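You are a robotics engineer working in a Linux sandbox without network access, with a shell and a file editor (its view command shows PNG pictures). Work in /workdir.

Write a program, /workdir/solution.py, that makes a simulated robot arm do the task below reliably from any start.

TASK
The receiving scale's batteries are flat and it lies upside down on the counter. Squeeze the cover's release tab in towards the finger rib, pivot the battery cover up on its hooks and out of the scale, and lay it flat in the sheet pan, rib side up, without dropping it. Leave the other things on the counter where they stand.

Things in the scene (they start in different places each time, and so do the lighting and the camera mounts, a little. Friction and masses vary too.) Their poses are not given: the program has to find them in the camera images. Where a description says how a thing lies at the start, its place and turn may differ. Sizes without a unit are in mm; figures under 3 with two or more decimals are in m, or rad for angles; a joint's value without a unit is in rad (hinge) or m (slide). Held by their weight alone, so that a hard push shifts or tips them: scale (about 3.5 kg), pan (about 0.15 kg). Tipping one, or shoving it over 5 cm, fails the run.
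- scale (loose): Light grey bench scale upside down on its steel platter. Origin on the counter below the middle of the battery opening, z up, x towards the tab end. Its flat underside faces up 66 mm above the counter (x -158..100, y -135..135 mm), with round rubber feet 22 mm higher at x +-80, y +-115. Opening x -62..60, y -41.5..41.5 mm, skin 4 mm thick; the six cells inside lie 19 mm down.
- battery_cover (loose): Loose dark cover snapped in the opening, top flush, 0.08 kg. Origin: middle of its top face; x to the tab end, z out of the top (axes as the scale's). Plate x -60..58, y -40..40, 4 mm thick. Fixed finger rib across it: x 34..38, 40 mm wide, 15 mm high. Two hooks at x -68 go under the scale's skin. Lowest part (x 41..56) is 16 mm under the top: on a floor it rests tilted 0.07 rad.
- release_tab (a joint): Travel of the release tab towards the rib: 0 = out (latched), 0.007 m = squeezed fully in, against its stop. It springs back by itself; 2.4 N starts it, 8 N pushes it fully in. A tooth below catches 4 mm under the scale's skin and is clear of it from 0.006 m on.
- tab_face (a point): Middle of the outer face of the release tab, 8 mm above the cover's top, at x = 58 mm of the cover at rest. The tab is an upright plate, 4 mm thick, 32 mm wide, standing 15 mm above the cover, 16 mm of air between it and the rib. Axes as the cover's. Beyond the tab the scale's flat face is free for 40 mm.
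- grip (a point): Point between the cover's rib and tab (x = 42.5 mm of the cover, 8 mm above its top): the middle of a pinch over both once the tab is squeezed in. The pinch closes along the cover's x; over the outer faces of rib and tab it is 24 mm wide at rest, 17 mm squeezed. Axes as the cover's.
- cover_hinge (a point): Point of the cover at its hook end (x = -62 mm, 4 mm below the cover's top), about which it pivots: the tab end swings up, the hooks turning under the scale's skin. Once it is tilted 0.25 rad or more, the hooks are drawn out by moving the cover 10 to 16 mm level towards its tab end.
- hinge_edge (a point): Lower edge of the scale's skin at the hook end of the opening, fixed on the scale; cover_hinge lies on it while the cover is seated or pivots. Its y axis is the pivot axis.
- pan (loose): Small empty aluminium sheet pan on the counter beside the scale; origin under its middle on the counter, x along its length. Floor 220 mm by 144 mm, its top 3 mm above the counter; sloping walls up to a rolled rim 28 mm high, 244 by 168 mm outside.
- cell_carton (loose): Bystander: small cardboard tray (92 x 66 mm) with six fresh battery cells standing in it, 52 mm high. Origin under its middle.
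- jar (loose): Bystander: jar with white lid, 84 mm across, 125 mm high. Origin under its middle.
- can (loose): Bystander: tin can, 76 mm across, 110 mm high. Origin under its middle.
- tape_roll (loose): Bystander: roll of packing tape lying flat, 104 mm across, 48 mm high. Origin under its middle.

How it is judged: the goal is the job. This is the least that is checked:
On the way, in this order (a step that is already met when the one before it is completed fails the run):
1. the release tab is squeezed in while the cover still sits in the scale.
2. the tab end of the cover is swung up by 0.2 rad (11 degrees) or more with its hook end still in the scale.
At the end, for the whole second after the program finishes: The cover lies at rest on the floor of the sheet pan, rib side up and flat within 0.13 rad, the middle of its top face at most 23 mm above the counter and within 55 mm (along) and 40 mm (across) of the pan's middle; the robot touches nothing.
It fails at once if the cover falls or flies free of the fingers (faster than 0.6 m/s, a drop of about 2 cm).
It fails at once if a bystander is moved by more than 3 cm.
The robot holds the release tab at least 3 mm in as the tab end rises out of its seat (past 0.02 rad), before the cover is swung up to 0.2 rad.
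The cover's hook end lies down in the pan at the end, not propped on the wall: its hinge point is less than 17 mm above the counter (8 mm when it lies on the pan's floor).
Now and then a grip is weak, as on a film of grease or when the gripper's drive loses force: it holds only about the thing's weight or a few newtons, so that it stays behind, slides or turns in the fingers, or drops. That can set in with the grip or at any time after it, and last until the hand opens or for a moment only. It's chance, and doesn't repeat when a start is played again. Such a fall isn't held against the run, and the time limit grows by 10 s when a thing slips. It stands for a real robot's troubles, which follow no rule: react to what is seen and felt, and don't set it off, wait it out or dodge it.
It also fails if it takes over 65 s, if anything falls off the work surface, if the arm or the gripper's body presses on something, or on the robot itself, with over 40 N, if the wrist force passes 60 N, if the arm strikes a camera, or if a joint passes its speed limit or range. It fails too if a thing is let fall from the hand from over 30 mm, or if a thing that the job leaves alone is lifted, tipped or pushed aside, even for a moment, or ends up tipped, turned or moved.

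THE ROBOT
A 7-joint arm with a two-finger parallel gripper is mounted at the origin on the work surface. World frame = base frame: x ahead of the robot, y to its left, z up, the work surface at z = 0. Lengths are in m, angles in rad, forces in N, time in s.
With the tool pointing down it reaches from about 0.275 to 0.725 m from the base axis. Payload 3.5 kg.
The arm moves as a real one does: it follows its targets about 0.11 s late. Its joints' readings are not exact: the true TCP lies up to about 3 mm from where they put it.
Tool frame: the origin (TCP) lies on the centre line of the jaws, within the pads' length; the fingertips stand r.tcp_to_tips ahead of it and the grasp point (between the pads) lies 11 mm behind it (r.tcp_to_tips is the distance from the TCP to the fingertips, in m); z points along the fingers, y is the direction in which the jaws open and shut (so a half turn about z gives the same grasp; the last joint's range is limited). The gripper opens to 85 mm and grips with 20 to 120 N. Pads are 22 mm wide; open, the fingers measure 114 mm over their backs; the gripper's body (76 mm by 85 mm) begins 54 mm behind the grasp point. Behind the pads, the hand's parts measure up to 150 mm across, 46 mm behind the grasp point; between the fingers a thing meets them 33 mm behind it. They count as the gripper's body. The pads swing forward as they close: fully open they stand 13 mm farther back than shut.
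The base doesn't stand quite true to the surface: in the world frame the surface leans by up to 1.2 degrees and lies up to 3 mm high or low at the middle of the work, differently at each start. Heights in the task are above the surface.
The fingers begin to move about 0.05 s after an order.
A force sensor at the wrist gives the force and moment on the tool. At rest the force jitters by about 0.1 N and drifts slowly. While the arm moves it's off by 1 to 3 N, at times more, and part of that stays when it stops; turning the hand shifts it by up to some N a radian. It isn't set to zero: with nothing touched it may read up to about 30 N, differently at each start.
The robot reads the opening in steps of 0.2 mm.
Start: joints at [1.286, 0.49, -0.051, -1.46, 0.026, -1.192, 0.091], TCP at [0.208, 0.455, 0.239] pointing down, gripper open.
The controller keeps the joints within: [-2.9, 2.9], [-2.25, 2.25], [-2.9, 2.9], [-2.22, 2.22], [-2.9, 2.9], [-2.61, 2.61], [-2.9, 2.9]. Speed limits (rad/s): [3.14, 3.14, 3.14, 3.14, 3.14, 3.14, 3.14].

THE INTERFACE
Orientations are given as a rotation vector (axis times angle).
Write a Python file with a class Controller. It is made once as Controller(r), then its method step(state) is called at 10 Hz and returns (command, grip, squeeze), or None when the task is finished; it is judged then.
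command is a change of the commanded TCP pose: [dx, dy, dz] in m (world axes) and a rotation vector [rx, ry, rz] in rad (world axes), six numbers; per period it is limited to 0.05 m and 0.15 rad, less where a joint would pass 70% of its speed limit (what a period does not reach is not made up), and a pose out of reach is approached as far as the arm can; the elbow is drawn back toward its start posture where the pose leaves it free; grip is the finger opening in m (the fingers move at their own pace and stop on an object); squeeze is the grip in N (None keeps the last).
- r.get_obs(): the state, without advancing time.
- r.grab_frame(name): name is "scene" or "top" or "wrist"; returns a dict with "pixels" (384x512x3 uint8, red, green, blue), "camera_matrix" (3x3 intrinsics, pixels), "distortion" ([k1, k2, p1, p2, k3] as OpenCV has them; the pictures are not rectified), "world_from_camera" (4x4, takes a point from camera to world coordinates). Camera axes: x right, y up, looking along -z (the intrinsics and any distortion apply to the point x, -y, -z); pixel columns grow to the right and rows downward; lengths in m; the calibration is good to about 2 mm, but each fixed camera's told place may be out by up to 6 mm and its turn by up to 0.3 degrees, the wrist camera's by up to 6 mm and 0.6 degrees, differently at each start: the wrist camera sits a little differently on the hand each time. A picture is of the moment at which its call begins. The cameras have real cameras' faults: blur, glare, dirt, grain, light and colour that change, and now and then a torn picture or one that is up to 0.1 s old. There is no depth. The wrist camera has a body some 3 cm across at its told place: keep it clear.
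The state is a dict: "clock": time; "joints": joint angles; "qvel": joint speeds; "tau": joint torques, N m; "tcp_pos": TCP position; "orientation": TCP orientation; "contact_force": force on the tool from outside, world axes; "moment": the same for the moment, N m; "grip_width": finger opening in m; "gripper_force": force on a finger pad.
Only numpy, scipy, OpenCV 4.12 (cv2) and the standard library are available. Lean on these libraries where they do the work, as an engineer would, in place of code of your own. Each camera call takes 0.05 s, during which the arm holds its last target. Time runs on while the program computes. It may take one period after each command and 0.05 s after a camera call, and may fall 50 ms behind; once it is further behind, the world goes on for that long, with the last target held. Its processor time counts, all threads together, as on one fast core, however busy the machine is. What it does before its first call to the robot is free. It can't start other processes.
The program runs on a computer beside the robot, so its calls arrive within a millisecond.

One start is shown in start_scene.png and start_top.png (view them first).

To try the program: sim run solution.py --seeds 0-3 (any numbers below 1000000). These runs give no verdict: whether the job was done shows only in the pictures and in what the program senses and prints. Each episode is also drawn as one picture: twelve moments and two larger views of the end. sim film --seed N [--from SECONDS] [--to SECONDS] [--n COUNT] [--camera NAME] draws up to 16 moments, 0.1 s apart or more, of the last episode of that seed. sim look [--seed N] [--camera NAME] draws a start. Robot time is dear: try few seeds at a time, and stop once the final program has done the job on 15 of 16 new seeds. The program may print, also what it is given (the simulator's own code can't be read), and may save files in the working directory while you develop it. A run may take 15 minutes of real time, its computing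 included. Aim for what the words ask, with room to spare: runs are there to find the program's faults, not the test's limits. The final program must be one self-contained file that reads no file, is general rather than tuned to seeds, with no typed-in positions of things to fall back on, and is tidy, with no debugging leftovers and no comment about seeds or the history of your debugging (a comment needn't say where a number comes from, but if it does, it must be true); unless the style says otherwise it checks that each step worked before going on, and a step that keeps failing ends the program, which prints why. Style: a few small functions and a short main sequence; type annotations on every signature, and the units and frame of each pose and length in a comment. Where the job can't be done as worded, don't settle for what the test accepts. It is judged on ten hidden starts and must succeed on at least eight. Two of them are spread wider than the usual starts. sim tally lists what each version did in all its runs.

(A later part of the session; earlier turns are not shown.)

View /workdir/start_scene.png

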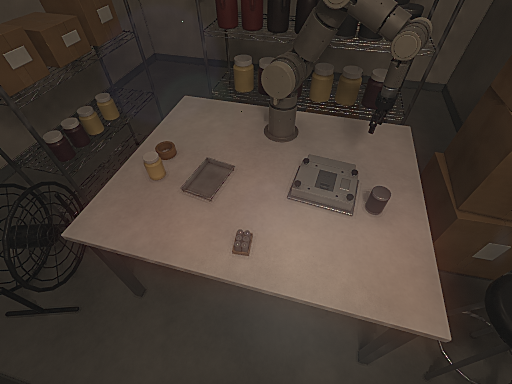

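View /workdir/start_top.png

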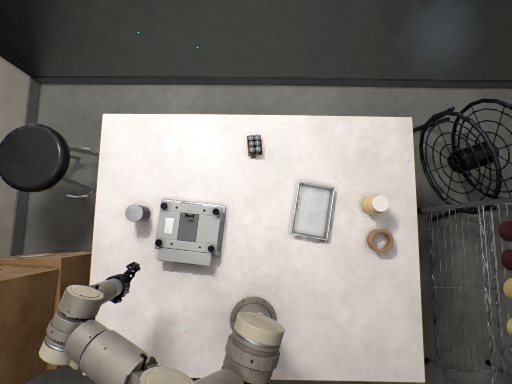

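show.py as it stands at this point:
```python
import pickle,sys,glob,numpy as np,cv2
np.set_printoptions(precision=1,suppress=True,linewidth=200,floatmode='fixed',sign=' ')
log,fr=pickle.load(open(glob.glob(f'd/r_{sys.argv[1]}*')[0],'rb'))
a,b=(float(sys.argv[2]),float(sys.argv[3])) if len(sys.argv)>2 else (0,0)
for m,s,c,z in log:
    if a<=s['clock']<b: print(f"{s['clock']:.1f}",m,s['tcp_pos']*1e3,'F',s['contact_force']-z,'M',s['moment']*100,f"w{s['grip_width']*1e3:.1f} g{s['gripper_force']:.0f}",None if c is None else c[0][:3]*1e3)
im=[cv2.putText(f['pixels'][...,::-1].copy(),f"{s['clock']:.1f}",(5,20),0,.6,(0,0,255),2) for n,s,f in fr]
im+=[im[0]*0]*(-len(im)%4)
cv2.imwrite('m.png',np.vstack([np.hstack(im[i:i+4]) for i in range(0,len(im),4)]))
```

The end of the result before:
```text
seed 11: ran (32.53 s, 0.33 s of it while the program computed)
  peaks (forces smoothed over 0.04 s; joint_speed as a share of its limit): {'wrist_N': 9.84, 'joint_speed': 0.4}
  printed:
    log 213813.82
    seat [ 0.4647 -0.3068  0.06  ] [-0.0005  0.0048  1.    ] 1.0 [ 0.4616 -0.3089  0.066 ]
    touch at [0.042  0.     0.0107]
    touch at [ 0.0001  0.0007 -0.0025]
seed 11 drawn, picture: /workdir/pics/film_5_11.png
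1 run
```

```bash
cd /workdir; python3 show.py 213813 7 27
```

View /workdir/m.png

View /workdir/pics/film_5_11.png

```text
7.1  move/wait [ 499.7 -327.8   90.7] F [-13.7   8.6 -10.2] M [-14.5  -4.3  17.3] w43.9 g0 [ 0.0  0.0  0.0]
7.2  move/wait [ 501.4 -327.8   89.1] F [-14.3   8.4 -10.1] M [-13.3  -3.4  17.0] w43.9 g0 [ 0.0  0.0  0.0]
7.3  move/wait [ 501.9 -328.2   89.6] F [-13.6   8.8  -9.7] M [-12.3  -3.2  16.9] w43.9 g0 [ 0.0  0.0  0.0]
7.4  move/follow [ 501.6 -328.9   90.1] F [-13.9   8.5 -10.1] M [-12.9  -2.0  17.3] w43.9 g0 [-0.1 -0.0 -1.0]
7.5  move/follow [ 501.4 -328.8   89.7] F [-14.0   8.6 -10.0] M [-12.9  -2.5  17.3] w43.9 g0 [-0.2 -0.1 -2.7]
7.6  move/follow [ 501.4 -328.8   88.4] F [-14.2   8.8 -10.0] M [-12.8  -1.2  16.9] w43.9 g0 [-0.2 -0.1 -3.7]
7.7  move/follow [ 501.7 -329.1   85.8] F [-14.0   8.7  -9.3] M [-12.3  -1.6  17.0] w43.9 g0 [-0.2 -0.1 -3.7]
7.8  move/follow [ 502.0 -329.5   82.4] F [-13.1   8.3  -9.4] M [-13.9  -3.9  16.3] w43.9 g0 [-0.2 -0.1 -2.7]
7.9  move/follow [ 501.1 -329.2   78.3] F [-14.1   8.5 -10.0] M [-12.6  -2.0  17.1] w43.9 g0 [-0.1 -0.0 -1.0]
8.0  move/wait [ 500.4 -328.9   75.3] F [-13.8   9.0 -10.0] M [-12.5  -2.5  17.0] w43.9 g0 [ 0.0  0.0  0.0]
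8.1  move/wait [ 500.3 -329.0   74.3] F [-13.8   8.5 -10.0] M [-13.6  -2.6  17.2] w43.9 g0 [ 0.0  0.0  0.0]
8.2  move/wait [ 500.0 -328.8   74.3] F [-13.7   8.6  -9.9] M [-12.9  -2.6  16.4] w43.9 g0 [ 0.0  0.0  0.0]
8.3 touch touch [ 499.8 -328.7   74.2] F [ 0.0  0.0  0.0] M [-12.5  -2.2  16.7] w43.9 g0 [ 0.0 -0.0 -0.6]
8.4 touch touch [ 499.4 -328.5   73.9] F [-0.3  0.1  0.1] M [-12.0  -1.5  17.2] w43.9 g0 [ 0.0 -0.0 -0.6]
8.5 touch touch [ 499.6 -328.6   73.4] F [-0.1  0.4 -0.3] M [-13.1  -3.1  17.9] w43.9 g0 [ 0.0 -0.0 -0.6]
8.6 touch touch [ 499.9 -328.8   72.9] F [-0.3  0.4 -0.4] M [-12.8  -2.8  17.0] w43.9 g0 [ 0.0 -0.0 -0.6]
8.7 touch touch [ 500.0 -328.8   72.4] F [-0.4  0.4 -0.3] M [-12.0  -2.4  17.2] w43.9 g0 [ 0.0 -0.0 -0.6]
8.8 touch touch [ 500.1 -328.9   71.8] F [-0.4  0.5 -0.1] M [-13.1  -2.8  16.8] w43.9 g0 [ 0.0 -0.0 -0.6]
8.9 touch touch [ 500.2 -328.9   71.3] F [-0.3  0.1 -0.2] M [-13.4  -2.2  17.0] w43.9 g0 [ 0.0 -0.0 -0.6]
9.0 touch touch/wait [ 500.2 -329.0   70.9] F [-1.1  1.7  3.3] M [ 10.0   5.2  18.8] w43.9 g2 [ 0.0  0.0  0.0]
9.1 touch touch/wait [ 500.2 -329.0   70.9] F [-2.6  3.0  8.4] M [ 33.8  23.8  19.7] w43.9 g4 [ 0.0  0.0  0.0]
9.2 touch touch/wait [ 500.3 -329.0   70.9] F [-2.7  3.1  8.6] M [ 36.9  28.5  19.6] w43.9 g4 [ 0.0  0.0  0.0]
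9.3 touch touch/wait [ 500.3 -329.0   70.9] F [-2.8  3.2  8.6] M [ 38.0  31.1  18.9] w43.9 g4 [ 0.0  0.0  0.0]
9.4 back  [ 500.3 -329.0   70.8] F [-3.0  3.4  8.7] M [ 39.6  35.1  18.8] w43.9 g4 [-0.0  0.0  0.4]
9.5 back  [ 500.3 -329.0   70.9] F [-3.3  3.3  8.1] M [ 40.5  39.5  19.0] w43.9 g4 [-0.0  0.0  0.4]
9.6 back  [ 500.3 -329.0   70.9] F [-3.2  2.7  5.5] M [ 34.5  44.7  18.3] w43.9 g3 [-0.0  0.0  0.4]
9.7 back  [ 500.3 -329.0   70.9] F [-3.0  2.1  2.9] M [ 22.6  43.5  18.2] w43.9 g2 [-0.0  0.0  0.4]
9.8 back  [ 500.8 -329.2   71.2] F [-0.6  0.4 -0.3] M [-12.0  -1.5  16.5] w43.9 g0 [-0.0  0.0  2.0]
9.9 back wait [ 500.4 -329.0   71.5] F [-0.7  0.2 -0.0] M [-12.8  -2.3  16.9] w43.9 g0 [ 0.0  0.0  0.0]
10.0 back wait [ 499.8 -328.7   71.9] F [-0.4  0.4 -0.0] M [-12.3  -1.7  17.7] w43.9 g0 [ 0.0  0.0  0.0]
10.1 back wait [ 499.9 -328.8   72.4] F [-0.2  0.6 -0.0] M [-13.0  -3.4  17.7] w43.9 g0 [ 0.0  0.0  0.0]
10.2 close wait [ 500.0 -328.8   73.0] F [-0.6  0.4 -0.0] M [-12.6  -2.2  17.2] w43.9 g0 [ 0.0  0.0  0.0]
10.3 close wait [ 500.1 -328.9   73.3] F [-0.3  0.3 -0.2] M [-13.0  -2.5  17.4] w38.1 g0 [ 0.0  0.0  0.0]
10.4 close wait [ 500.9 -329.4   73.8] F [ 2.9 -2.2  0.5] M [-64.8 -73.6  18.8] w23.3 g2 [ 0.1 -0.0  0.0]
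10.5 close wait [ 500.6 -329.2   74.3] F [ 0.5  0.9  4.1] M [-13.6 -19.5  17.5] w15.3 g50 [ 0.0  0.0  0.1]
10.6 close wait [ 500.5 -329.2   74.3] F [ 0.0  0.8  4.8] M [-8.7 -7.4 16.4] w15.3 g51 [ 0.0  0.0  0.1]
10.7 close wait [ 500.5 -329.2   74.3] F [ 0.2  0.3  2.3] M [-20.7 -16.4  16.9] w15.3 g50 [ 0.0  0.0  0.0]
10.8 close wait [ 500.5 -329.2   74.3] F [ 0.1 -0.0  0.6] M [-24.2 -16.6  16.8] w15.3 g50 [ 0.0  0.0  0.0]
10.9 close wait [ 500.3 -329.0   74.3] F [-0.1  0.2 -0.1] M [-24.0 -13.4  17.2] w15.3 g50 [ 0.0  0.0  0.0]
11.0 close wait [ 500.3 -328.9   74.4] F [-0.1  0.3 -1.2] M [-21.1 -11.5  17.7] w15.3 g50 [ 0.0  0.0  0.0]
11.1 close wait [ 500.3 -328.9   74.4] F [-0.4  0.4 -1.9] M [-17.5  -7.4  17.4] w15.3 g50 [ 0.0  0.0 -0.0]
11.2 close wait [ 500.4 -329.0   74.6] F [-0.6  0.6 -1.8] M [-17.1  -9.3  17.1] w15.3 g50 [ 0.0  0.0 -0.0]
11.3 close wait [ 500.4 -329.0   74.3] F [ 0.1  0.5  0.4] M [ -9.6 -10.0  16.5] w15.3 g50 [ 0.0  0.0  0.0]
11.4 close wait [ 500.4 -329.0   74.3] F [-0.5  1.0  1.4] M [-2.9  0.3 16.0] w15.3 g50 [ 0.0  0.0  0.0]
11.5 close wait [ 500.4 -329.1   74.3] F [-0.6  1.1  2.0] M [  0.8   2.0  16.5] w15.3 g50 [ 0.0  0.0  0.0]
11.6 close wait [ 500.4 -329.1   74.3] F [-0.7  1.4  3.2] M [  7.0   5.1  15.9] w15.3 g51 [ 0.0  0.0  0.1]
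11.7 pivot follow [ 500.4 -329.1   74.3] F [-0.5  1.5  3.7] M [  7.5   1.9  15.7] w15.3 g51 [-0.0  0.0  0.3]
11.8 pivot follow [ 500.4 -329.0   74.3] F [ 0.1  1.1  3.4] M [ 1.5 -7.4 16.5] w15.3 g51 [-0.1  0.0  0.6]
11.9 pivot follow [ 500.5 -329.2   74.3] F [-1.3  1.6  5.5] M [ 11.4  18.5  15.8] w15.3 g51 [-0.1  0.1  1.1]
12.0 pivot follow [ 500.6 -329.4   74.3] F [-0.2  0.8  4.9] M [-6.4 -0.8 15.3] w15.3 g51 [-0.2  0.1  1.4]
12.1 pivot follow [ 499.9 -328.9   74.6] F [-0.0  0.6 -0.1] M [-12.0   0.3  17.4] w15.3 g50 [-0.2  0.1  1.5]
12.2 pivot follow [ 499.6 -328.5   76.2] F [-0.3  0.5 -1.0] M [-12.7  -2.7  16.9] w15.3 g50 [-0.3  0.2  1.8]
12.3 pivot follow [ 499.6 -328.6   78.6] F [-0.4  0.2 -1.6] M [-14.1  -3.4  17.3] w15.3 g50 [-0.4  0.2  2.0]
12.4 pivot follow [ 499.4 -328.3   80.7] F [-0.6  0.7 -2.0] M [-14.8  -2.4  17.9] w15.3 g50 [-0.4  0.3  2.2]
12.5 pivot follow [ 499.0 -328.1   82.9] F [-1.6 -0.1 -1.8] M [-14.5  -0.6  17.4] w15.3 g50 [-0.5  0.3  2.3]
12.6 pivot follow [ 498.6 -327.8   85.2] F [-0.7  0.4 -2.4] M [-13.9  -0.9  18.0] w15.3 g50 [-0.6  0.4  2.4]
12.7 pivot follow [ 498.2 -327.5   87.6] F [-0.8  0.5 -2.9] M [-13.7   0.2  18.2] w15.3 g50 [-0.6  0.4  2.4]
12.8 pivot follow [ 497.6 -327.1   90.1] F [-0.8  1.0 -2.7] M [-12.8   1.1  17.9] w15.3 g50 [-0.7  0.4  2.3]
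12.9 pivot follow [ 497.0 -326.7   92.5] F [-1.4  0.6 -2.8] M [-12.4   3.8  18.0] w15.3 g50 [-0.7  0.4  2.2]
13.0 pivot follow [ 496.4 -326.3   94.9] F [-1.1  0.1 -2.9] M [-11.4   4.6  17.7] w15.3 g50 [-0.7  0.4  2.1]
13.1 pivot follow [ 495.7 -325.8   97.2] F [-1.7  0.7 -2.8] M [-10.0   6.6  17.8] w15.3 g50 [-0.7  0.4  1.9]
13.2 pivot follow [ 495.1 -325.4   99.4] F [-1.9  0.9 -3.0] M [-9.2  8.3 18.2] w15.3 g50 [-0.6  0.4  1.6]
13.3 pivot follow [ 494.4 -324.9  101.3] F [-1.1  1.2 -3.4] M [-7.8  9.5 17.9] w15.3 g50 [-0.5  0.3  1.4]
13.4 pivot follow [ 493.8 -324.6  103.0] F [-0.9  1.2 -3.5] M [-6.0 11.1 18.2] w15.3 g50 [-0.4  0.3  1.1]
13.5 pivot follow [ 493.3 -324.3  104.2] F [-1.3  0.7 -2.6] M [-3.8 10.7 18.3] w15.3 g50 [-0.3  0.2  0.8]
13.6 pivot follow [ 492.9 -324.1  105.1] F [-1.3  0.7 -2.4] M [-5.3  6.6 18.4] w15.3 g50 [-0.2  0.1  0.5]
13.7 pivot follow [ 492.5 -323.9  105.7] F [-1.1  1.1 -2.2] M [-5.0  8.6 17.3] w15.3 g50 [-0.1  0.0  0.1]
13.8 pivot wait [ 492.2 -323.8  106.0] F [-1.5  1.0 -2.2] M [-4.8 10.6 17.5] w15.3 g50 [ 0.0  0.0 -0.0]
13.9 pivot wait [ 492.1 -323.7  106.1] F [-1.4  1.2 -2.3] M [-3.4 13.5 18.1] w15.3 g50 [ 0.0  0.0 -0.0]
14.0 pivot wait [ 492.0 -323.7  106.3] F [-1.0  1.1 -2.5] M [-8.2  4.9 17.5] w15.3 g50 [ 0.0  0.0 -0.0]
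14.1 draw move/follow [ 491.8 -323.6  106.4] F [-0.8  0.9 -2.8] M [-9.0  4.3 17.7] w15.3 g50 [ 0.3 -0.2 -0.1]
14.3 draw move/follow [ 491.7 -323.6  106.4] F [-1.4  1.4 -2.8] M [-0.6 14.6 17.9] w15.3 g50 [ 1.0 -0.6 -0.0]
14.4 draw move/follow [ 492.5 -324.0  106.2] F [-1.6  1.0 -2.4] M [  0.2  19.9  18.2] w15.3 g50 [ 1.5 -0.9 -0.0]
14.5 draw move/follow [ 493.4 -324.7  106.0] F [-1.9  1.1 -1.3] M [  3.1  24.6  18.6] w15.3 g50 [ 1.8 -1.1  0.0]
14.6 draw move/follow [ 495.0 -325.4  105.9] F [-1.8  1.1 -0.8] M [  4.7  24.1  18.6] w15.3 g50 [ 1.9 -1.2  0.0]
14.7 draw move/follow [ 497.0 -326.2  105.8] F [-2.0  1.5 -0.7] M [  4.0  24.7  18.6] w15.3 g50 [ 1.8 -1.1  0.0]
14.8 draw move/follow [ 499.1 -327.1  105.8] F [-1.4  1.7 -1.1] M [  4.8  24.3  19.2] w15.3 g50 [ 1.5 -0.9  0.0]
14.9 draw move/follow [ 500.6 -328.5  105.8] F [-1.8  2.0 -0.9] M [  3.4  24.8  19.2] w15.3 g50 [ 0.9 -0.6  0.0]
15.0 draw move/follow [ 501.8 -329.6  105.8] F [-1.4  1.4 -1.0] M [  3.2  23.6  18.9] w15.3 g50 [ 0.3 -0.2  0.0]
15.1 draw move/wait [ 502.7 -330.1  105.7] F [-1.8  1.3 -0.9] M [  3.5  24.1  18.9] w15.3 g50 [-0.0  0.0  0.0]
15.2 draw move/wait [ 503.2 -330.2  105.6] F [-1.7  1.5 -1.0] M [  4.4  23.0  19.7] w15.3 g50 [-0.0  0.0  0.0]
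15.3 draw move/wait [ 502.8 -330.7  105.7] F [-1.8  1.2 -1.0] M [  2.7  24.9  18.3] w15.3 g50 [-0.0  0.0  0.0]
15.4 lift move/follow [ 502.6 -331.0  105.8] F [-1.8  1.5 -1.1] M [  4.8  24.2  19.0] w15.3 g50 [-0.0  0.0  0.6]
15.5 lift move/follow [ 502.4 -331.3  105.9] F [-1.8  1.2 -1.3] M [  3.1  25.8  19.3] w15.3 g50 [-0.0  0.0  1.8]
15.6 lift move/follow [ 502.3 -331.1  106.1] F [-1.6  1.5 -0.9] M [  3.4  24.3  18.5] w15.3 g50 [-0.0  0.0  2.8]
15.7 lift move/follow [ 501.9 -330.5  106.6] F [-1.3  1.5 -1.4] M [  4.9  25.2  18.5] w15.3 g50 [ 0.0  0.0  3.5]
15.8 lift move/follow [ 502.2 -330.4  109.7] F [-1.5  0.6 -0.8] M [  4.5  24.5  18.9] w15.3 g50 [ 0.0  0.0  3.9]
15.9 lift move/follow [ 502.7 -330.6  114.1] F [-1.9  0.6 -0.7] M [  3.5  24.9  18.4] w15.3 g50 [-0.0  0.0  3.9]
16.0 lift move/follow [ 502.9 -330.5  118.4] F [-1.3  1.6 -1.4] M [  4.3  24.1  18.9] w15.3 g50 [ 0.0  0.0  3.5]
16.1 lift move/follow [ 503.0 -330.5  122.3] F [-1.7  1.8 -1.2] M [  3.0  23.6  18.2] w15.3 g50 [-0.0  0.0  2.8]
16.2 lift move/follow [ 503.0 -330.4  125.8] F [-1.3  1.7 -0.9] M [  4.0  24.4  18.1] w15.3 g50 [ 0.0  0.0  1.8]
16.3 lift move/follow [ 503.1 -330.3  128.5] F [-1.4  0.9 -1.1] M [  3.3  24.0  17.9] w15.3 g50 [ 0.0  0.0  0.6]
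16.4 lift move/wait [ 503.0 -330.4  130.1] F [-1.3  1.3 -1.1] M [  3.5  24.1  18.8] w15.3 g50 [ 0.0  0.0  0.0]
16.5 lift move/wait [ 503.0 -330.5  130.7] F [-1.8  1.3 -1.1] M [  3.4  24.8  18.4] w15.3 g50 [-0.0  0.0  0.0]
16.6 lift move/wait [ 502.8 -330.5  130.7] F [-1.5  1.3 -1.4] M [  4.6  24.6  18.4] w15.3 g50 [-0.0  0.0  0.0]
16.7 lift move/follow [ 502.8 -330.6  130.9] F [-1.5  1.3 -1.3] M [  4.2  24.5  18.8] w15.3 g50 [-0.3  0.2 -0.3]
16.8 lift move/follow [ 502.2 -330.1  131.1] F [-2.3  1.5 -1.9] M [  7.4  26.8  19.7] w15.3 g50 [-0.7  0.4 -0.7]
16.9 lift move/follow [ 501.2 -329.9  132.2] F [-1.5  2.1 -0.8] M [  2.7  26.2  17.4] w15.3 g50 [-0.9  0.6 -0.9]
17.0 lift move/follow [ 501.1 -329.1  131.5] F [-1.5  0.8 -1.6] M [  0.8  19.9  18.5] w15.3 g50 [-0.7  0.4 -0.7]
17.1 lift move/follow [ 501.7 -329.1  130.6] F [-1.0  0.5 -1.3] M [-5.4  7.9 18.2] w15.3 g50 [-0.3  0.2 -0.3]
17.2 lift move/wait [ 501.9 -329.5  129.3] F [ 0.1 -0.6 -1.3] M [-11.3   0.4  17.8] w15.3 g50 [ 0.0  0.0  0.0]
17.3 lift move/wait [ 501.4 -329.6  128.3] F [-0.4  0.2 -0.8] M [-11.3  -0.7  17.1] w15.3 g50 [ 0.0  0.0  0.0]
17.4 lift move/wait [ 500.4 -329.2  128.3] F [-1.2  0.7 -1.1] M [-9.0  6.1 17.0] w15.3 g50 [ 0.0  0.0  0.0]
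17.5 carry move/follow [ 500.3 -328.9  127.9] F [-0.8  0.6 -1.2] M [-10.0   4.2  17.9] w15.3 g50 [-0.1  1.6 -0.0]
17.6 carry move/follow [ 500.2 -328.5  127.8] F [-0.1  0.1 -1.1] M [-10.8   1.7  17.1] w15.3 g50 [-0.2  4.9 -0.0]
17.7 carry move/follow [ 498.8 -327.3  127.8] F [-0.6 -0.6 -1.0] M [-15.4   4.6  16.8] w15.3 g50 [-0.4  8.1 -0.0]
17.8 carry move/follow [ 499.0 -322.4  127.7] F [-0.4 -0.4 -0.4] M [-15.4   3.2  16.5] w15.3 g50 [-0.5 11.2 -0.1]
17.9 carry move/follow [ 499.4 -313.3  127.7] F [-1.0 -0.2 -0.2] M [-12.7  -0.1  17.1] w15.3 g50 [-0.7 14.3 -0.1]
18.0 carry move/follow [ 498.8 -302.0  127.9] F [-0.6 -0.7 -0.8] M [-14.8   1.8  17.0] w15.3 g50 [-0.8 17.2 -0.1]
18.1 carry move/follow [ 498.2 -287.5  128.0] F [-1.1 -0.4 -1.0] M [-13.3   1.5  17.4] w15.3 g50 [-0.9 19.9 -0.1]
18.2 carry move/follow [ 497.6 -270.1  128.0] F [-0.7  0.8 -2.6] M [-13.2   1.6  17.0] w15.3 g50 [-1.0 22.4 -0.1]
18.3 carry move/follow [ 496.8 -250.1  128.1] F [-0.6 -0.0 -1.0] M [-13.4   1.4  17.0] w15.3 g50 [-1.1 24.7 -0.1]
18.4 carry move/follow [ 495.9 -227.7  128.1] F [-1.1 -1.2 -2.5] M [-13.5   1.0  16.2] w15.3 g50 [-1.2 26.8 -0.1]
18.5 carry move/follow [ 494.8 -202.9  128.2] F [ 0.2 -1.0 -1.1] M [-12.6   1.8  16.1] w15.3 g50 [-1.3 28.6 -0.1]
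18.6 carry move/follow [ 493.7 -176.0  128.2] F [-2.7 -0.1 -1.9] M [-13.3   1.0  15.9] w15.3 g50 [-1.4 30.2 -0.1]
18.7 carry move/follow [ 492.4 -147.3  128.2] F [-1.1 -0.4 -0.4] M [-12.9   0.9  15.5] w15.3 g50 [-1.4 31.4 -0.1]
18.8 carry move/follow [ 491.1 -117.1  128.2] F [-0.1  0.2  0.9] M [-12.0   0.8  16.1] w15.3 g50 [-1.5 32.4 -0.1]
18.9 carry move/follow [489.6 -85.6 128.1] F [-0.4 -1.0  0.1] M [-13.3   0.6  15.8] w15.3 g50 [-1.5 33.0 -0.2]
19.0 carry move/follow [488.1 -52.7 127.9] F [-0.0  0.1 -0.9] M [-12.2   1.1  15.7] w15.3 g50 [-1.5 33.4 -0.2]
19.1 carry move/follow [486.4 -19.5 127.7] F [-0.7  1.6  0.1] M [-12.1   1.5  15.8] w15.3 g50 [-1.5 33.4 -0.2]
19.2 carry move/follow [ 484.8   13.8  127.6] F [-0.6 -0.0  0.1] M [-11.4   2.1  14.9] w15.3 g50 [-1.5 33.0 -0.2]
19.3 carry move/follow [ 483.1   46.3  127.9] F [ 0.8  1.1 -1.1] M [-9.9 -2.0 15.0] w15.3 g50 [-1.5 32.4 -0.1]
19.4 carry move/follow [ 480.9   78.2  128.3] F [-0.5  0.7 -2.5] M [-13.3   2.1  14.3] w15.3 g50 [-1.4 31.4 -0.1]
19.5 carry move/follow [ 479.6  110.9  128.2] F [-0.6  0.3 -1.5] M [-10.5   0.3  14.4] w15.3 g50 [-1.4 30.2 -0.1]
19.6 carry move/follow [ 478.1  142.3  128.0] F [ 0.2 -0.0 -1.2] M [-10.3   0.5  13.5] w15.3 g50 [-1.3 28.6 -0.1]
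19.7 carry move/follow [ 476.6  172.4  127.8] F [ 0.7 -0.2 -2.2] M [-10.8   0.5  13.5] w15.3 g50 [-1.2 26.8 -0.1]
19.8 carry move/follow [ 475.2  200.9  127.6] F [ 0.0  0.1 -1.5] M [-10.5  -0.1  13.4] w15.3 g50 [-1.1 24.7 -0.1]
19.9 carry move/follow [ 473.9  227.7  127.3] F [-0.3 -0.4 -0.4] M [-10.2  -0.5  13.4] w15.3 g50 [-1.0 22.4 -0.1]
20.0 carry move/follow [ 472.7  252.3  127.1] F [-0.4  0.4 -2.1] M [-10.0  -0.9  12.6] w15.3 g50 [-0.9 19.9 -0.1]
20.1 carry move/follow [ 471.6  274.7  126.9] F [ 1.3  0.7 -1.7] M [-10.1  -1.4  13.1] w15.3 g50 [-0.8 17.2 -0.1]
20.2 carry move/follow [ 470.6  294.5  126.7] F [ 0.9  0.9  0.3] M [-8.9 -1.5 12.6] w15.3 g50 [-0.7 14.3 -0.1]
20.3 carry move/follow [ 469.7  311.5  126.5] F [ 0.2  0.5 -0.8] M [-10.0  -0.7  13.0] w15.3 g50 [-0.5 11.2 -0.1]
20.4 carry move/follow [ 469.4  325.9  126.0] F [ 0.9  0.4 -0.7] M [-8.6 -1.5 12.6] w15.3 g50 [-0.4  8.1 -0.0]
20.5 carry move/follow [ 469.2  337.0  125.3] F [ 0.2  1.0 -1.3] M [-8.0 -1.9 12.7] w15.3 g50 [-0.2  4.9 -0.0]
20.6 carry move/follow [ 468.9  344.8  124.9] F [ 0.8 -0.2 -1.5] M [-8.8 -2.1 13.0] w15.3 g50 [-0.1  1.6 -0.0]
20.7 carry move/wait [ 468.9  349.5  124.8] F [ 0.1  0.6 -1.5] M [-9.2 -1.9 12.3] w15.3 g50 [ 0.0  0.0  0.0]
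20.8 carry move/wait [ 468.9  351.1  124.8] F [ 0.4  0.3 -0.9] M [-11.7  -2.3  12.4] w15.3 g50 [ 0.0  0.0  0.0]
20.9 carry move/wait [ 468.9  351.4  124.8] F [ 0.3  0.2 -0.7] M [-13.5  -2.3  11.8] w15.3 g50 [ 0.0  0.0  0.0]
21.0 carry move/follow [ 468.8  351.9  124.9] F [ 0.2  0.2 -0.7] M [-13.0  -1.8  11.9] w15.3 g50 [ 0.0 -0.0 -1.1]
21.2 carry move/follow [ 469.0  351.9  124.8] F [ 0.7  0.3 -0.4] M [-12.4  -3.9  12.1] w15.3 g50 [ 0.0 -0.0 -3.3]
21.3 carry move/follow [ 469.0  351.6  123.8] F [ 0.5  0.2 -0.6] M [-15.5   0.1  12.5] w15.3 g50 [ 0.0 -0.0 -5.4]
21.4 carry move/follow [ 470.1  352.8  121.1] F [ 0.8  0.0 -0.5] M [-10.1  -4.7  12.7] w15.3 g50 [ 0.0 -0.0 -7.1]
21.5 carry move/follow [ 469.8  352.6  115.2] F [ 1.0 -0.2 -0.6] M [-12.4  -1.7  12.4] w15.3 g50 [ 0.0 -0.0 -8.5]
21.6 carry move/follow [ 469.2  352.0  107.4] F [ 0.3 -0.3 -1.1] M [-13.6  -1.0  12.2] w15.3 g50 [ 0.0 -0.0 -9.5]
21.7 carry move/follow [ 469.1  351.9   98.7] F [-0.2  0.4 -0.9] M [-12.8  -2.5  12.7] w15.3 g50 [  0.0  -0.0 -10.0]
21.8 carry move/follow [ 469.1  351.8   89.1] F [-0.6  0.7 -1.6] M [-13.3  -2.1  12.0] w15.3 g50 [  0.0  -0.0 -10.0]
21.9 carry move/follow [ 469.0  351.8   79.0] F [ 0.3  1.0 -0.6] M [-12.9  -1.8  11.8] w15.3 g50 [ 0.0 -0.0 -9.5]
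22.0 carry move/follow [ 469.0  351.7   69.1] F [-0.5  0.9 -0.9] M [-12.8  -1.9  12.0] w15.3 g50 [ 0.0 -0.0 -8.5]
22.1 carry move/follow [ 469.0  351.6   59.6] F [ 0.1  0.4 -1.1] M [-12.9  -1.7  11.7] w15.3 g50 [ 0.0 -0.0 -7.1]
22.2 carry move/follow [ 469.0  351.6   51.2] F [ 0.3 -0.2 -0.5] M [-12.3  -2.4  12.3] w15.3 g50 [ 0.0 -0.0 -5.4]
22.3 carry move/follow [ 469.0  351.6   44.3] F [ 0.4  0.1 -1.5] M [-12.3  -1.9  12.3] w15.3 g50 [ 0.0 -0.0 -3.3]
22.4 carry move/follow [ 469.0  351.6   39.1] F [ 0.5  0.4 -1.2] M [-12.5  -1.7  12.4] w15.3 g50 [ 0.0 -0.0 -1.1]
22.5 carry move/wait [ 469.1  351.6   36.0] F [ 0.5  0.4 -1.6] M [-12.5  -2.4  12.4] w15.3 g50 [ 0.0  0.0  0.0]
22.6 carry move/wait [ 469.2  351.6   34.9] F [ 0.5  0.3 -1.0] M [-12.4  -1.8  11.7] w15.3 g50 [ 0.0  0.0  0.0]
22.7 carry move/wait [ 469.2  351.6   35.0] F [ 0.4  0.3 -0.9] M [-12.0  -1.9  12.1] w15.3 g50 [ 0.0  0.0  0.0]
22.8 down touch [ 469.1  351.5   35.0] F [ 0.0  0.0  0.0] M [-12.4  -1.5  11.5] w15.3 g50 [ 0.0 -0.0 -0.6]
22.9 down touch [ 468.8  351.2   34.6] F [ 0.1 -0.0  0.2] M [-13.1  -1.7  12.0] w15.3 g50 [ 0.0 -0.0 -0.6]
23.0 down touch [ 468.8  351.2   34.0] F [-0.2  0.0  0.1] M [-12.5  -2.8  12.0] w15.3 g50 [ 0.0 -0.0 -0.6]
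23.1 down touch [ 468.7  351.1   33.2] F [ 0.1  0.0 -0.2] M [-11.8  -2.0  12.0] w15.3 g50 [ 0.0 -0.0 -0.6]
23.2 down touch [ 468.6  351.0   32.6] F [-0.0 -0.3 -0.2] M [-13.5  -0.6  11.8] w15.3 g50 [ 0.0 -0.0 -0.6]
23.3 down touch [ 469.0  351.4   32.2] F [-0.1  0.1  0.1] M [-12.8  -2.5  12.1] w15.3 g50 [ 0.0 -0.0 -0.6]
23.4 down touch [ 469.1  351.5   31.7] F [-0.0  0.0 -0.0] M [-13.0  -2.6  12.9] w15.3 g50 [ 0.0 -0.0 -0.6]
23.5 down touch [ 469.1  351.5   31.1] F [-0.0  0.3 -0.3] M [-12.8  -1.3  12.4] w15.3 g50 [ 0.0 -0.0 -0.6]
23.6 down touch [ 469.1  351.5   30.5] F [-0.3  0.2 -0.2] M [-12.9  -2.2  12.1] w15.3 g50 [ 0.0 -0.0 -0.6]
23.7 down touch [ 469.2  351.6   29.9] F [-0.1  0.3 -0.3] M [-13.4  -1.9  12.2] w15.3 g50 [ 0.0 -0.0 -0.6]
23.8 down touch [ 469.2  351.6   29.3] F [-0.2  0.2 -0.2] M [-12.9  -1.9  12.5] w15.3 g50 [ 0.0 -0.0 -0.6]
23.9 down touch [ 469.2  351.6   28.7] F [-0.2  0.2 -0.1] M [-12.5  -2.4  12.2] w15.3 g50 [ 0.0 -0.0 -0.6]
24.0 down touch [ 469.2  351.6   28.1] F [-0.1 -0.0 -0.1] M [-12.4  -1.8  12.1] w15.3 g50 [ 0.0 -0.0 -0.6]
24.1 down touch [ 469.2  351.6   27.5] F [-0.2  0.1 -0.1] M [-13.1  -1.7  11.7] w15.3 g50 [ 0.0 -0.0 -0.6]
24.2 down touch [ 469.2  351.6   26.9] F [-0.0 -0.1 -0.2] M [-12.7  -1.5  11.8] w15.3 g50 [ 0.0 -0.0 -0.6]
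24.3 down touch [ 469.2  351.6   26.3] F [-0.2 -0.1 -0.2] M [-13.3  -1.7  12.6] w15.3 g50 [ 0.0 -0.0 -0.6]
24.4 down touch [ 469.2  351.6   25.7] F [-0.1  0.3  0.2] M [-12.1  -1.4  11.7] w15.3 g50 [ 0.0 -0.0 -0.6]
24.5 down touch [ 469.2  351.6   25.1] F [-0.2  0.1 -0.0] M [-12.9  -2.6  12.7] w15.3 g50 [ 0.0 -0.0 -0.6]
24.6 down touch [ 469.2  351.6   24.5] F [-0.4  0.1 -0.1] M [-12.5  -2.7  12.1] w15.3 g50 [ 0.0 -0.0 -0.6]
24.7 down touch [ 469.2  351.6   23.9] F [-0.6 -0.1 -0.0] M [-13.0  -1.2  12.4] w15.3 g50 [ 0.0 -0.0 -0.6]
24.8 down touch [ 469.2  351.6   23.3] F [-0.4 -0.2 -0.1] M [-12.8  -2.1  12.4] w15.3 g50 [ 0.0 -0.0 -0.6]
24.9 down touch [ 469.2  351.6   22.7] F [-0.1 -0.3 -0.1] M [-12.8  -2.0  12.1] w15.3 g50 [ 0.0 -0.0 -0.6]
25.0 down touch/wait [ 469.4  351.6   22.4] F [-0.7 -0.1  3.2] M [-18.8   7.0  11.2] w15.3 g50 [ 0.0  0.0  0.0]
25.1 down touch/wait [ 469.7  351.7   22.3] F [-1.5 -0.2  7.5] M [-22.2  19.4  11.2] w15.3 g51 [ 0.0  0.0  0.0]
25.2 down touch/wait [ 469.7  351.7   22.3] F [-1.6 -0.4  7.8] M [-23.9  21.0  11.3] w15.3 g51 [ 0.0  0.0  0.0]
25.3 down touch/wait [ 469.7  351.7   22.3] F [-1.6 -0.5  7.7] M [-24.0  20.8  11.0] w15.3 g51 [ 0.0  0.0  0.0]
25.4 open wait [ 469.7  351.7   22.3] F [-1.6 -0.5  7.7] M [-25.7  22.1  10.8] w15.3 g51 [ 0.0  0.0  0.0]
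25.5 open wait [ 469.8  351.8   22.1] F [ 0.5 -0.4  4.1] M [-16.2 -17.6  12.9] w21.1 g4 [ 0.0  0.0  0.0]
25.6 open wait [ 469.2  351.7   21.5] F [-0.1  0.1  0.6] M [-10.9   0.6  11.5] w35.9 g0 [ 0.0  0.0  0.0]
25.7 open wait [ 469.2  351.7   21.4] F [ 0.0  0.0  0.9] M [-12.2  -0.6  12.1] w43.9 g0 [ 0.0  0.0  0.0]
25.8 open wait [ 469.2  351.6   21.4] F [-0.2  0.1  0.5] M [-12.8  -0.4  11.9] w43.9 g0 [ 0.0  0.0  0.0]
25.9 open wait [ 469.2  351.5   21.5] F [-0.0 -0.2  0.8] M [-13.1  -0.1  11.6] w43.9 g0 [ 0.0  0.0  0.0]
26.0 open move/follow [ 469.2  351.5   21.5] F [-0.0 -0.2  0.7] M [-12.7   0.9  12.4] w43.9 g0 [ 0.0  0.0  1.5]
26.1 open move/follow [ 469.4  351.8   21.7] F [-0.1 -0.0  0.9] M [-11.8  -0.5  11.9] w43.9 g0 [ 0.0  0.0  4.2]
26.2 open move/follow [ 468.7  351.1   21.9] F [-0.1 -0.6  0.4] M [-12.0  -0.1  12.4] w43.9 g0 [ 0.0  0.0  6.0]
26.3 open move/follow [ 468.2  350.7   25.7] F [-0.0 -0.5  0.5] M [-13.0   0.0  12.1] w43.9 g0 [ 0.0  0.0  6.7]
26.4 open move/follow [ 468.9  351.4   32.8] F [ 0.2 -0.4  1.0] M [-12.5  -1.0  11.6] w43.9 g0 [ 0.0  0.0  6.0]
26.5 open move/follow [ 469.5  351.5   40.3] F [ 0.4 -0.0  1.2] M [-12.2  -0.0  11.3] w43.9 g0 [ 0.0  0.0  4.2]
26.6 open move/follow [ 469.6  351.7   46.4] F [-0.3 -0.3  1.3] M [-12.5  -0.4  12.5] w43.9 g0 [ 0.0  0.0  1.5]
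26.7 open move/wait [ 469.6  351.7   50.4] F [ 0.1  0.1  0.9] M [-13.3  -0.3  12.4] w43.9 g0 [ 0.0  0.0  0.0]
26.8 open move/wait [ 469.5  351.6   51.7] F [-0.0 -0.0  0.7] M [-12.5   0.2  11.8] w43.9 g0 [ 0.0  0.0  0.0]
26.9 open move/wait [ 469.2  351.3   51.5] F [-0.1  0.0  0.2] M [-13.3   0.8  11.8] w43.9 g0 [ 0.0  0.0  0.0]
```

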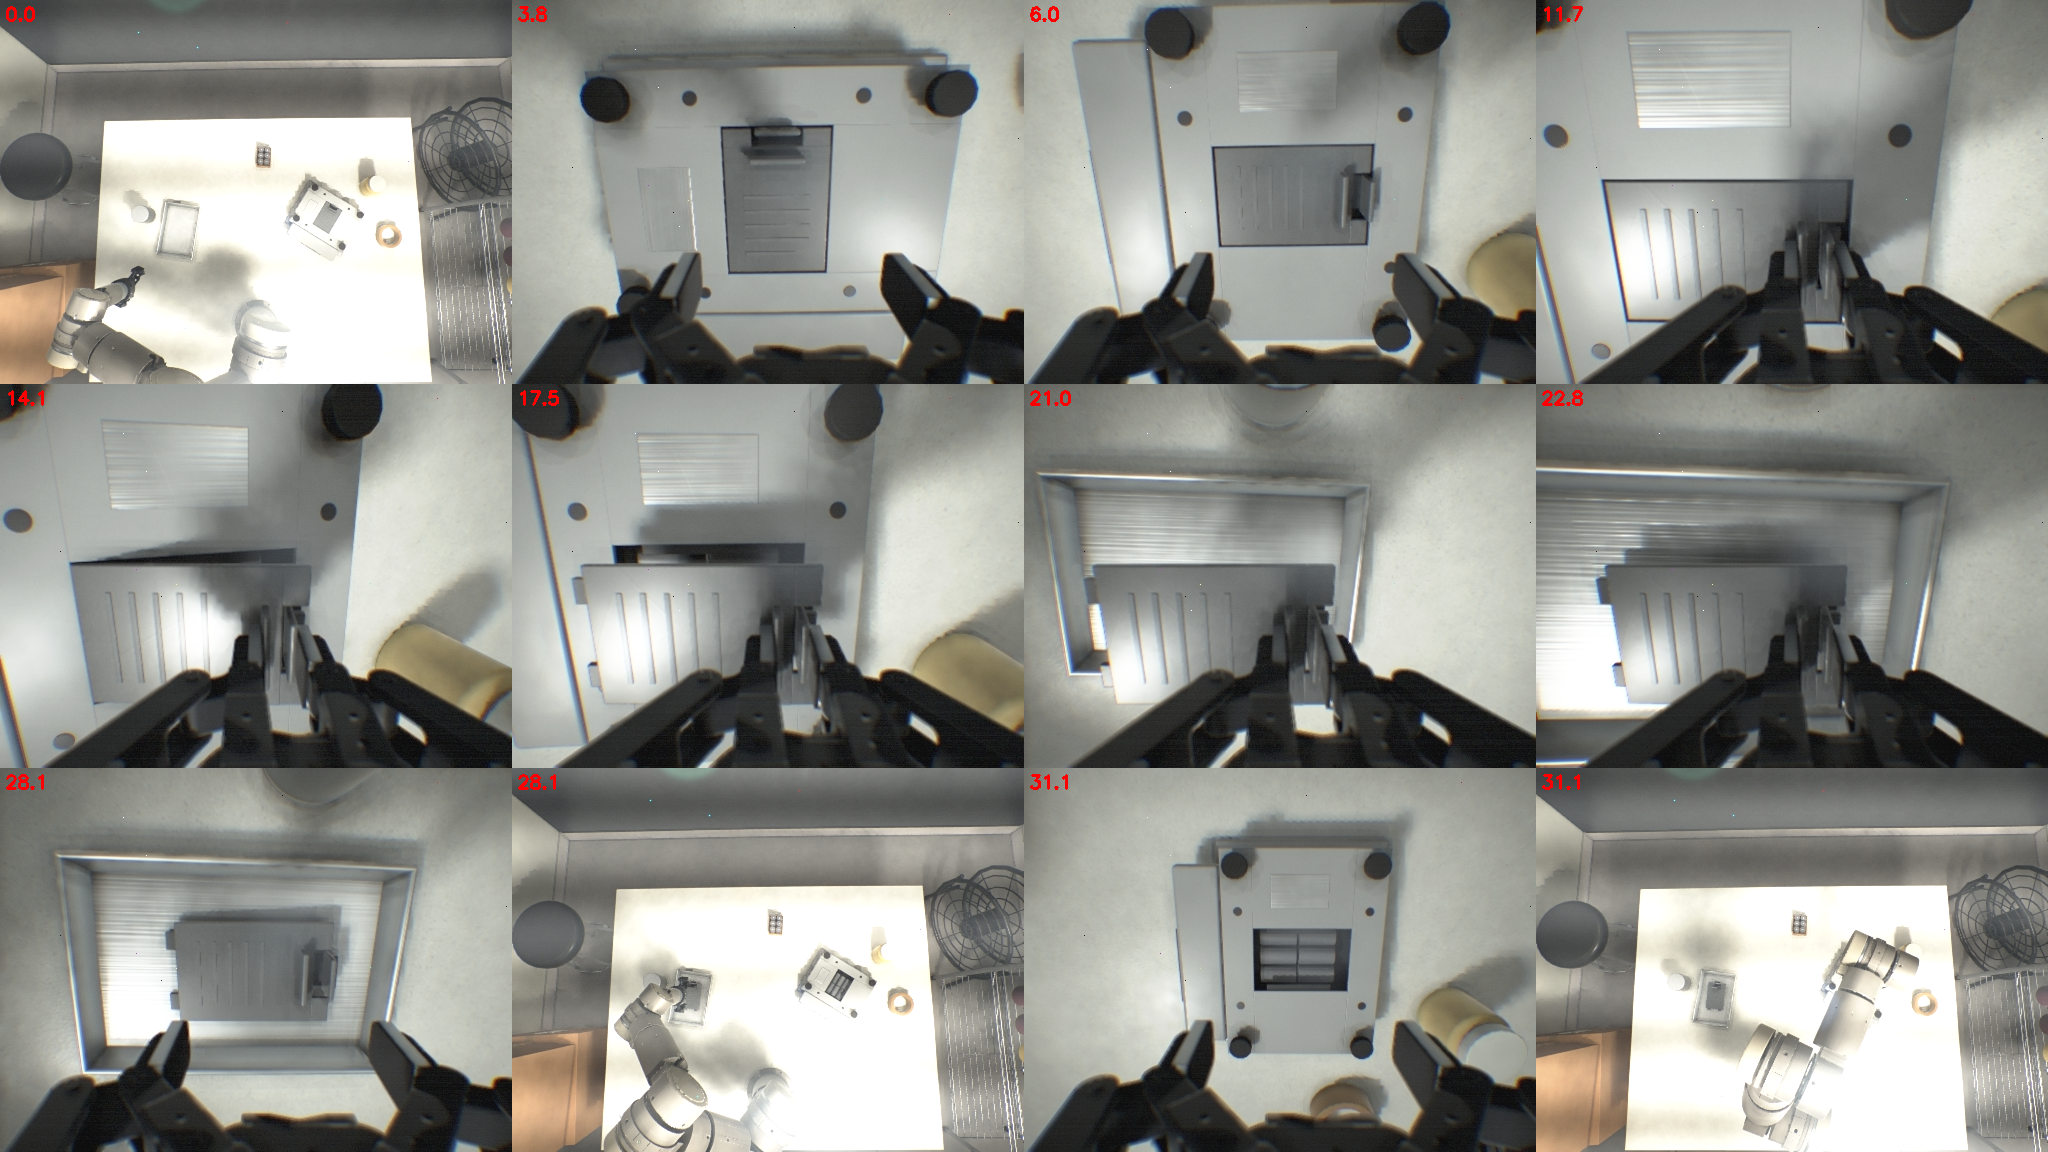

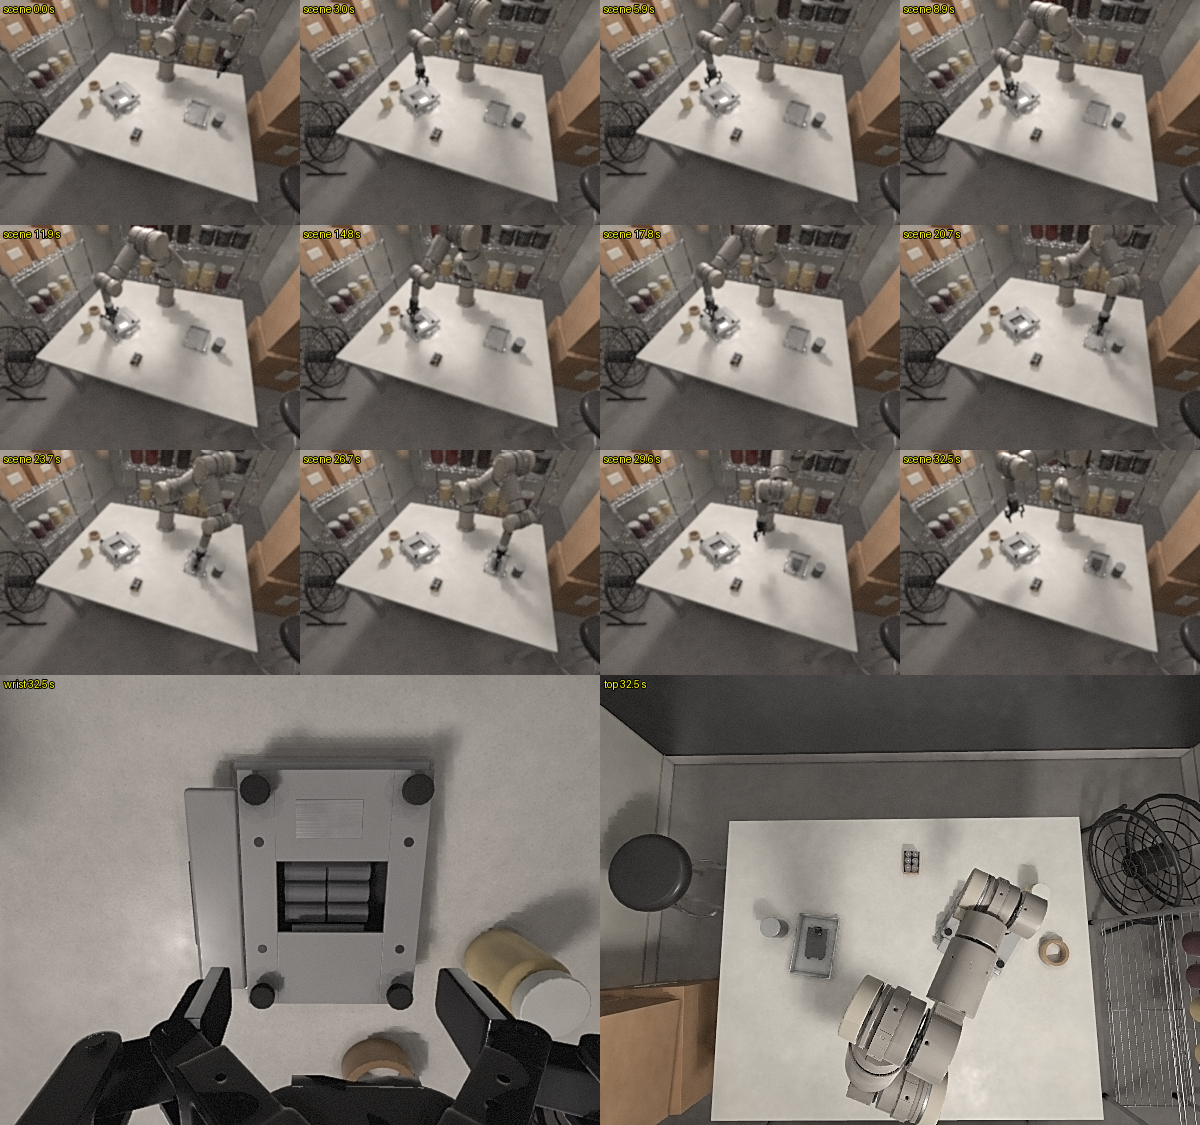

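```bash
cd /workdir; cat > t4.py <<'E'
from base import *
import pickle,glob,time
np.set_printoptions(precision=4,suppress=True)
log,fr=pickle.load(open(glob.glob('d/r_213813*')[0],'rb'))
out=[]
for i in (0,11,8,6):
    f=fr[i][2]
    s,g=search(f,pan_score,np.array([.43,.35]),.2,.016); print(s,g[:3,3],heading(g))
    v=plan_view(f,np.array([.43,.35]),.2,.016); v=cv2.resize(cv2.normalize(v,None,0,255,cv2.NORM_MINMAX).astype(np.uint8),None,fx=4,fy=4,interpolation=cv2.INTER_CUBIC)
    P=apply(g,np.array([(-.122,-.084,0),(.122,-.084,0),(.122,.084,0),(-.122,.084,0)]))[:,:2]
    v=cv2.cvtColor(v,cv2.COLOR_GRAY2BGR); cv2.polylines(v,[((P-[.43,.35])*1000+202).astype(np.int32)],True,(0,0,255)); out.append(v)
cv2.imwrite('m.png',np.hstack(out))
E
python3 t4.py
```

View /workdir/m.png

```text
0.030269889160990715 [0.4227 0.3552 0.016 ] 2.9845130209103035
-0.0038597872480750084 [0.4504 0.2049 0.016 ] -0.47123889803846897
-0.030317962169647217 [0.4292 0.3704 0.016 ] 2.9845130209103035
-0.033890679478645325 [0.5765 0.3526 0.016 ] 2.199114857512855
```

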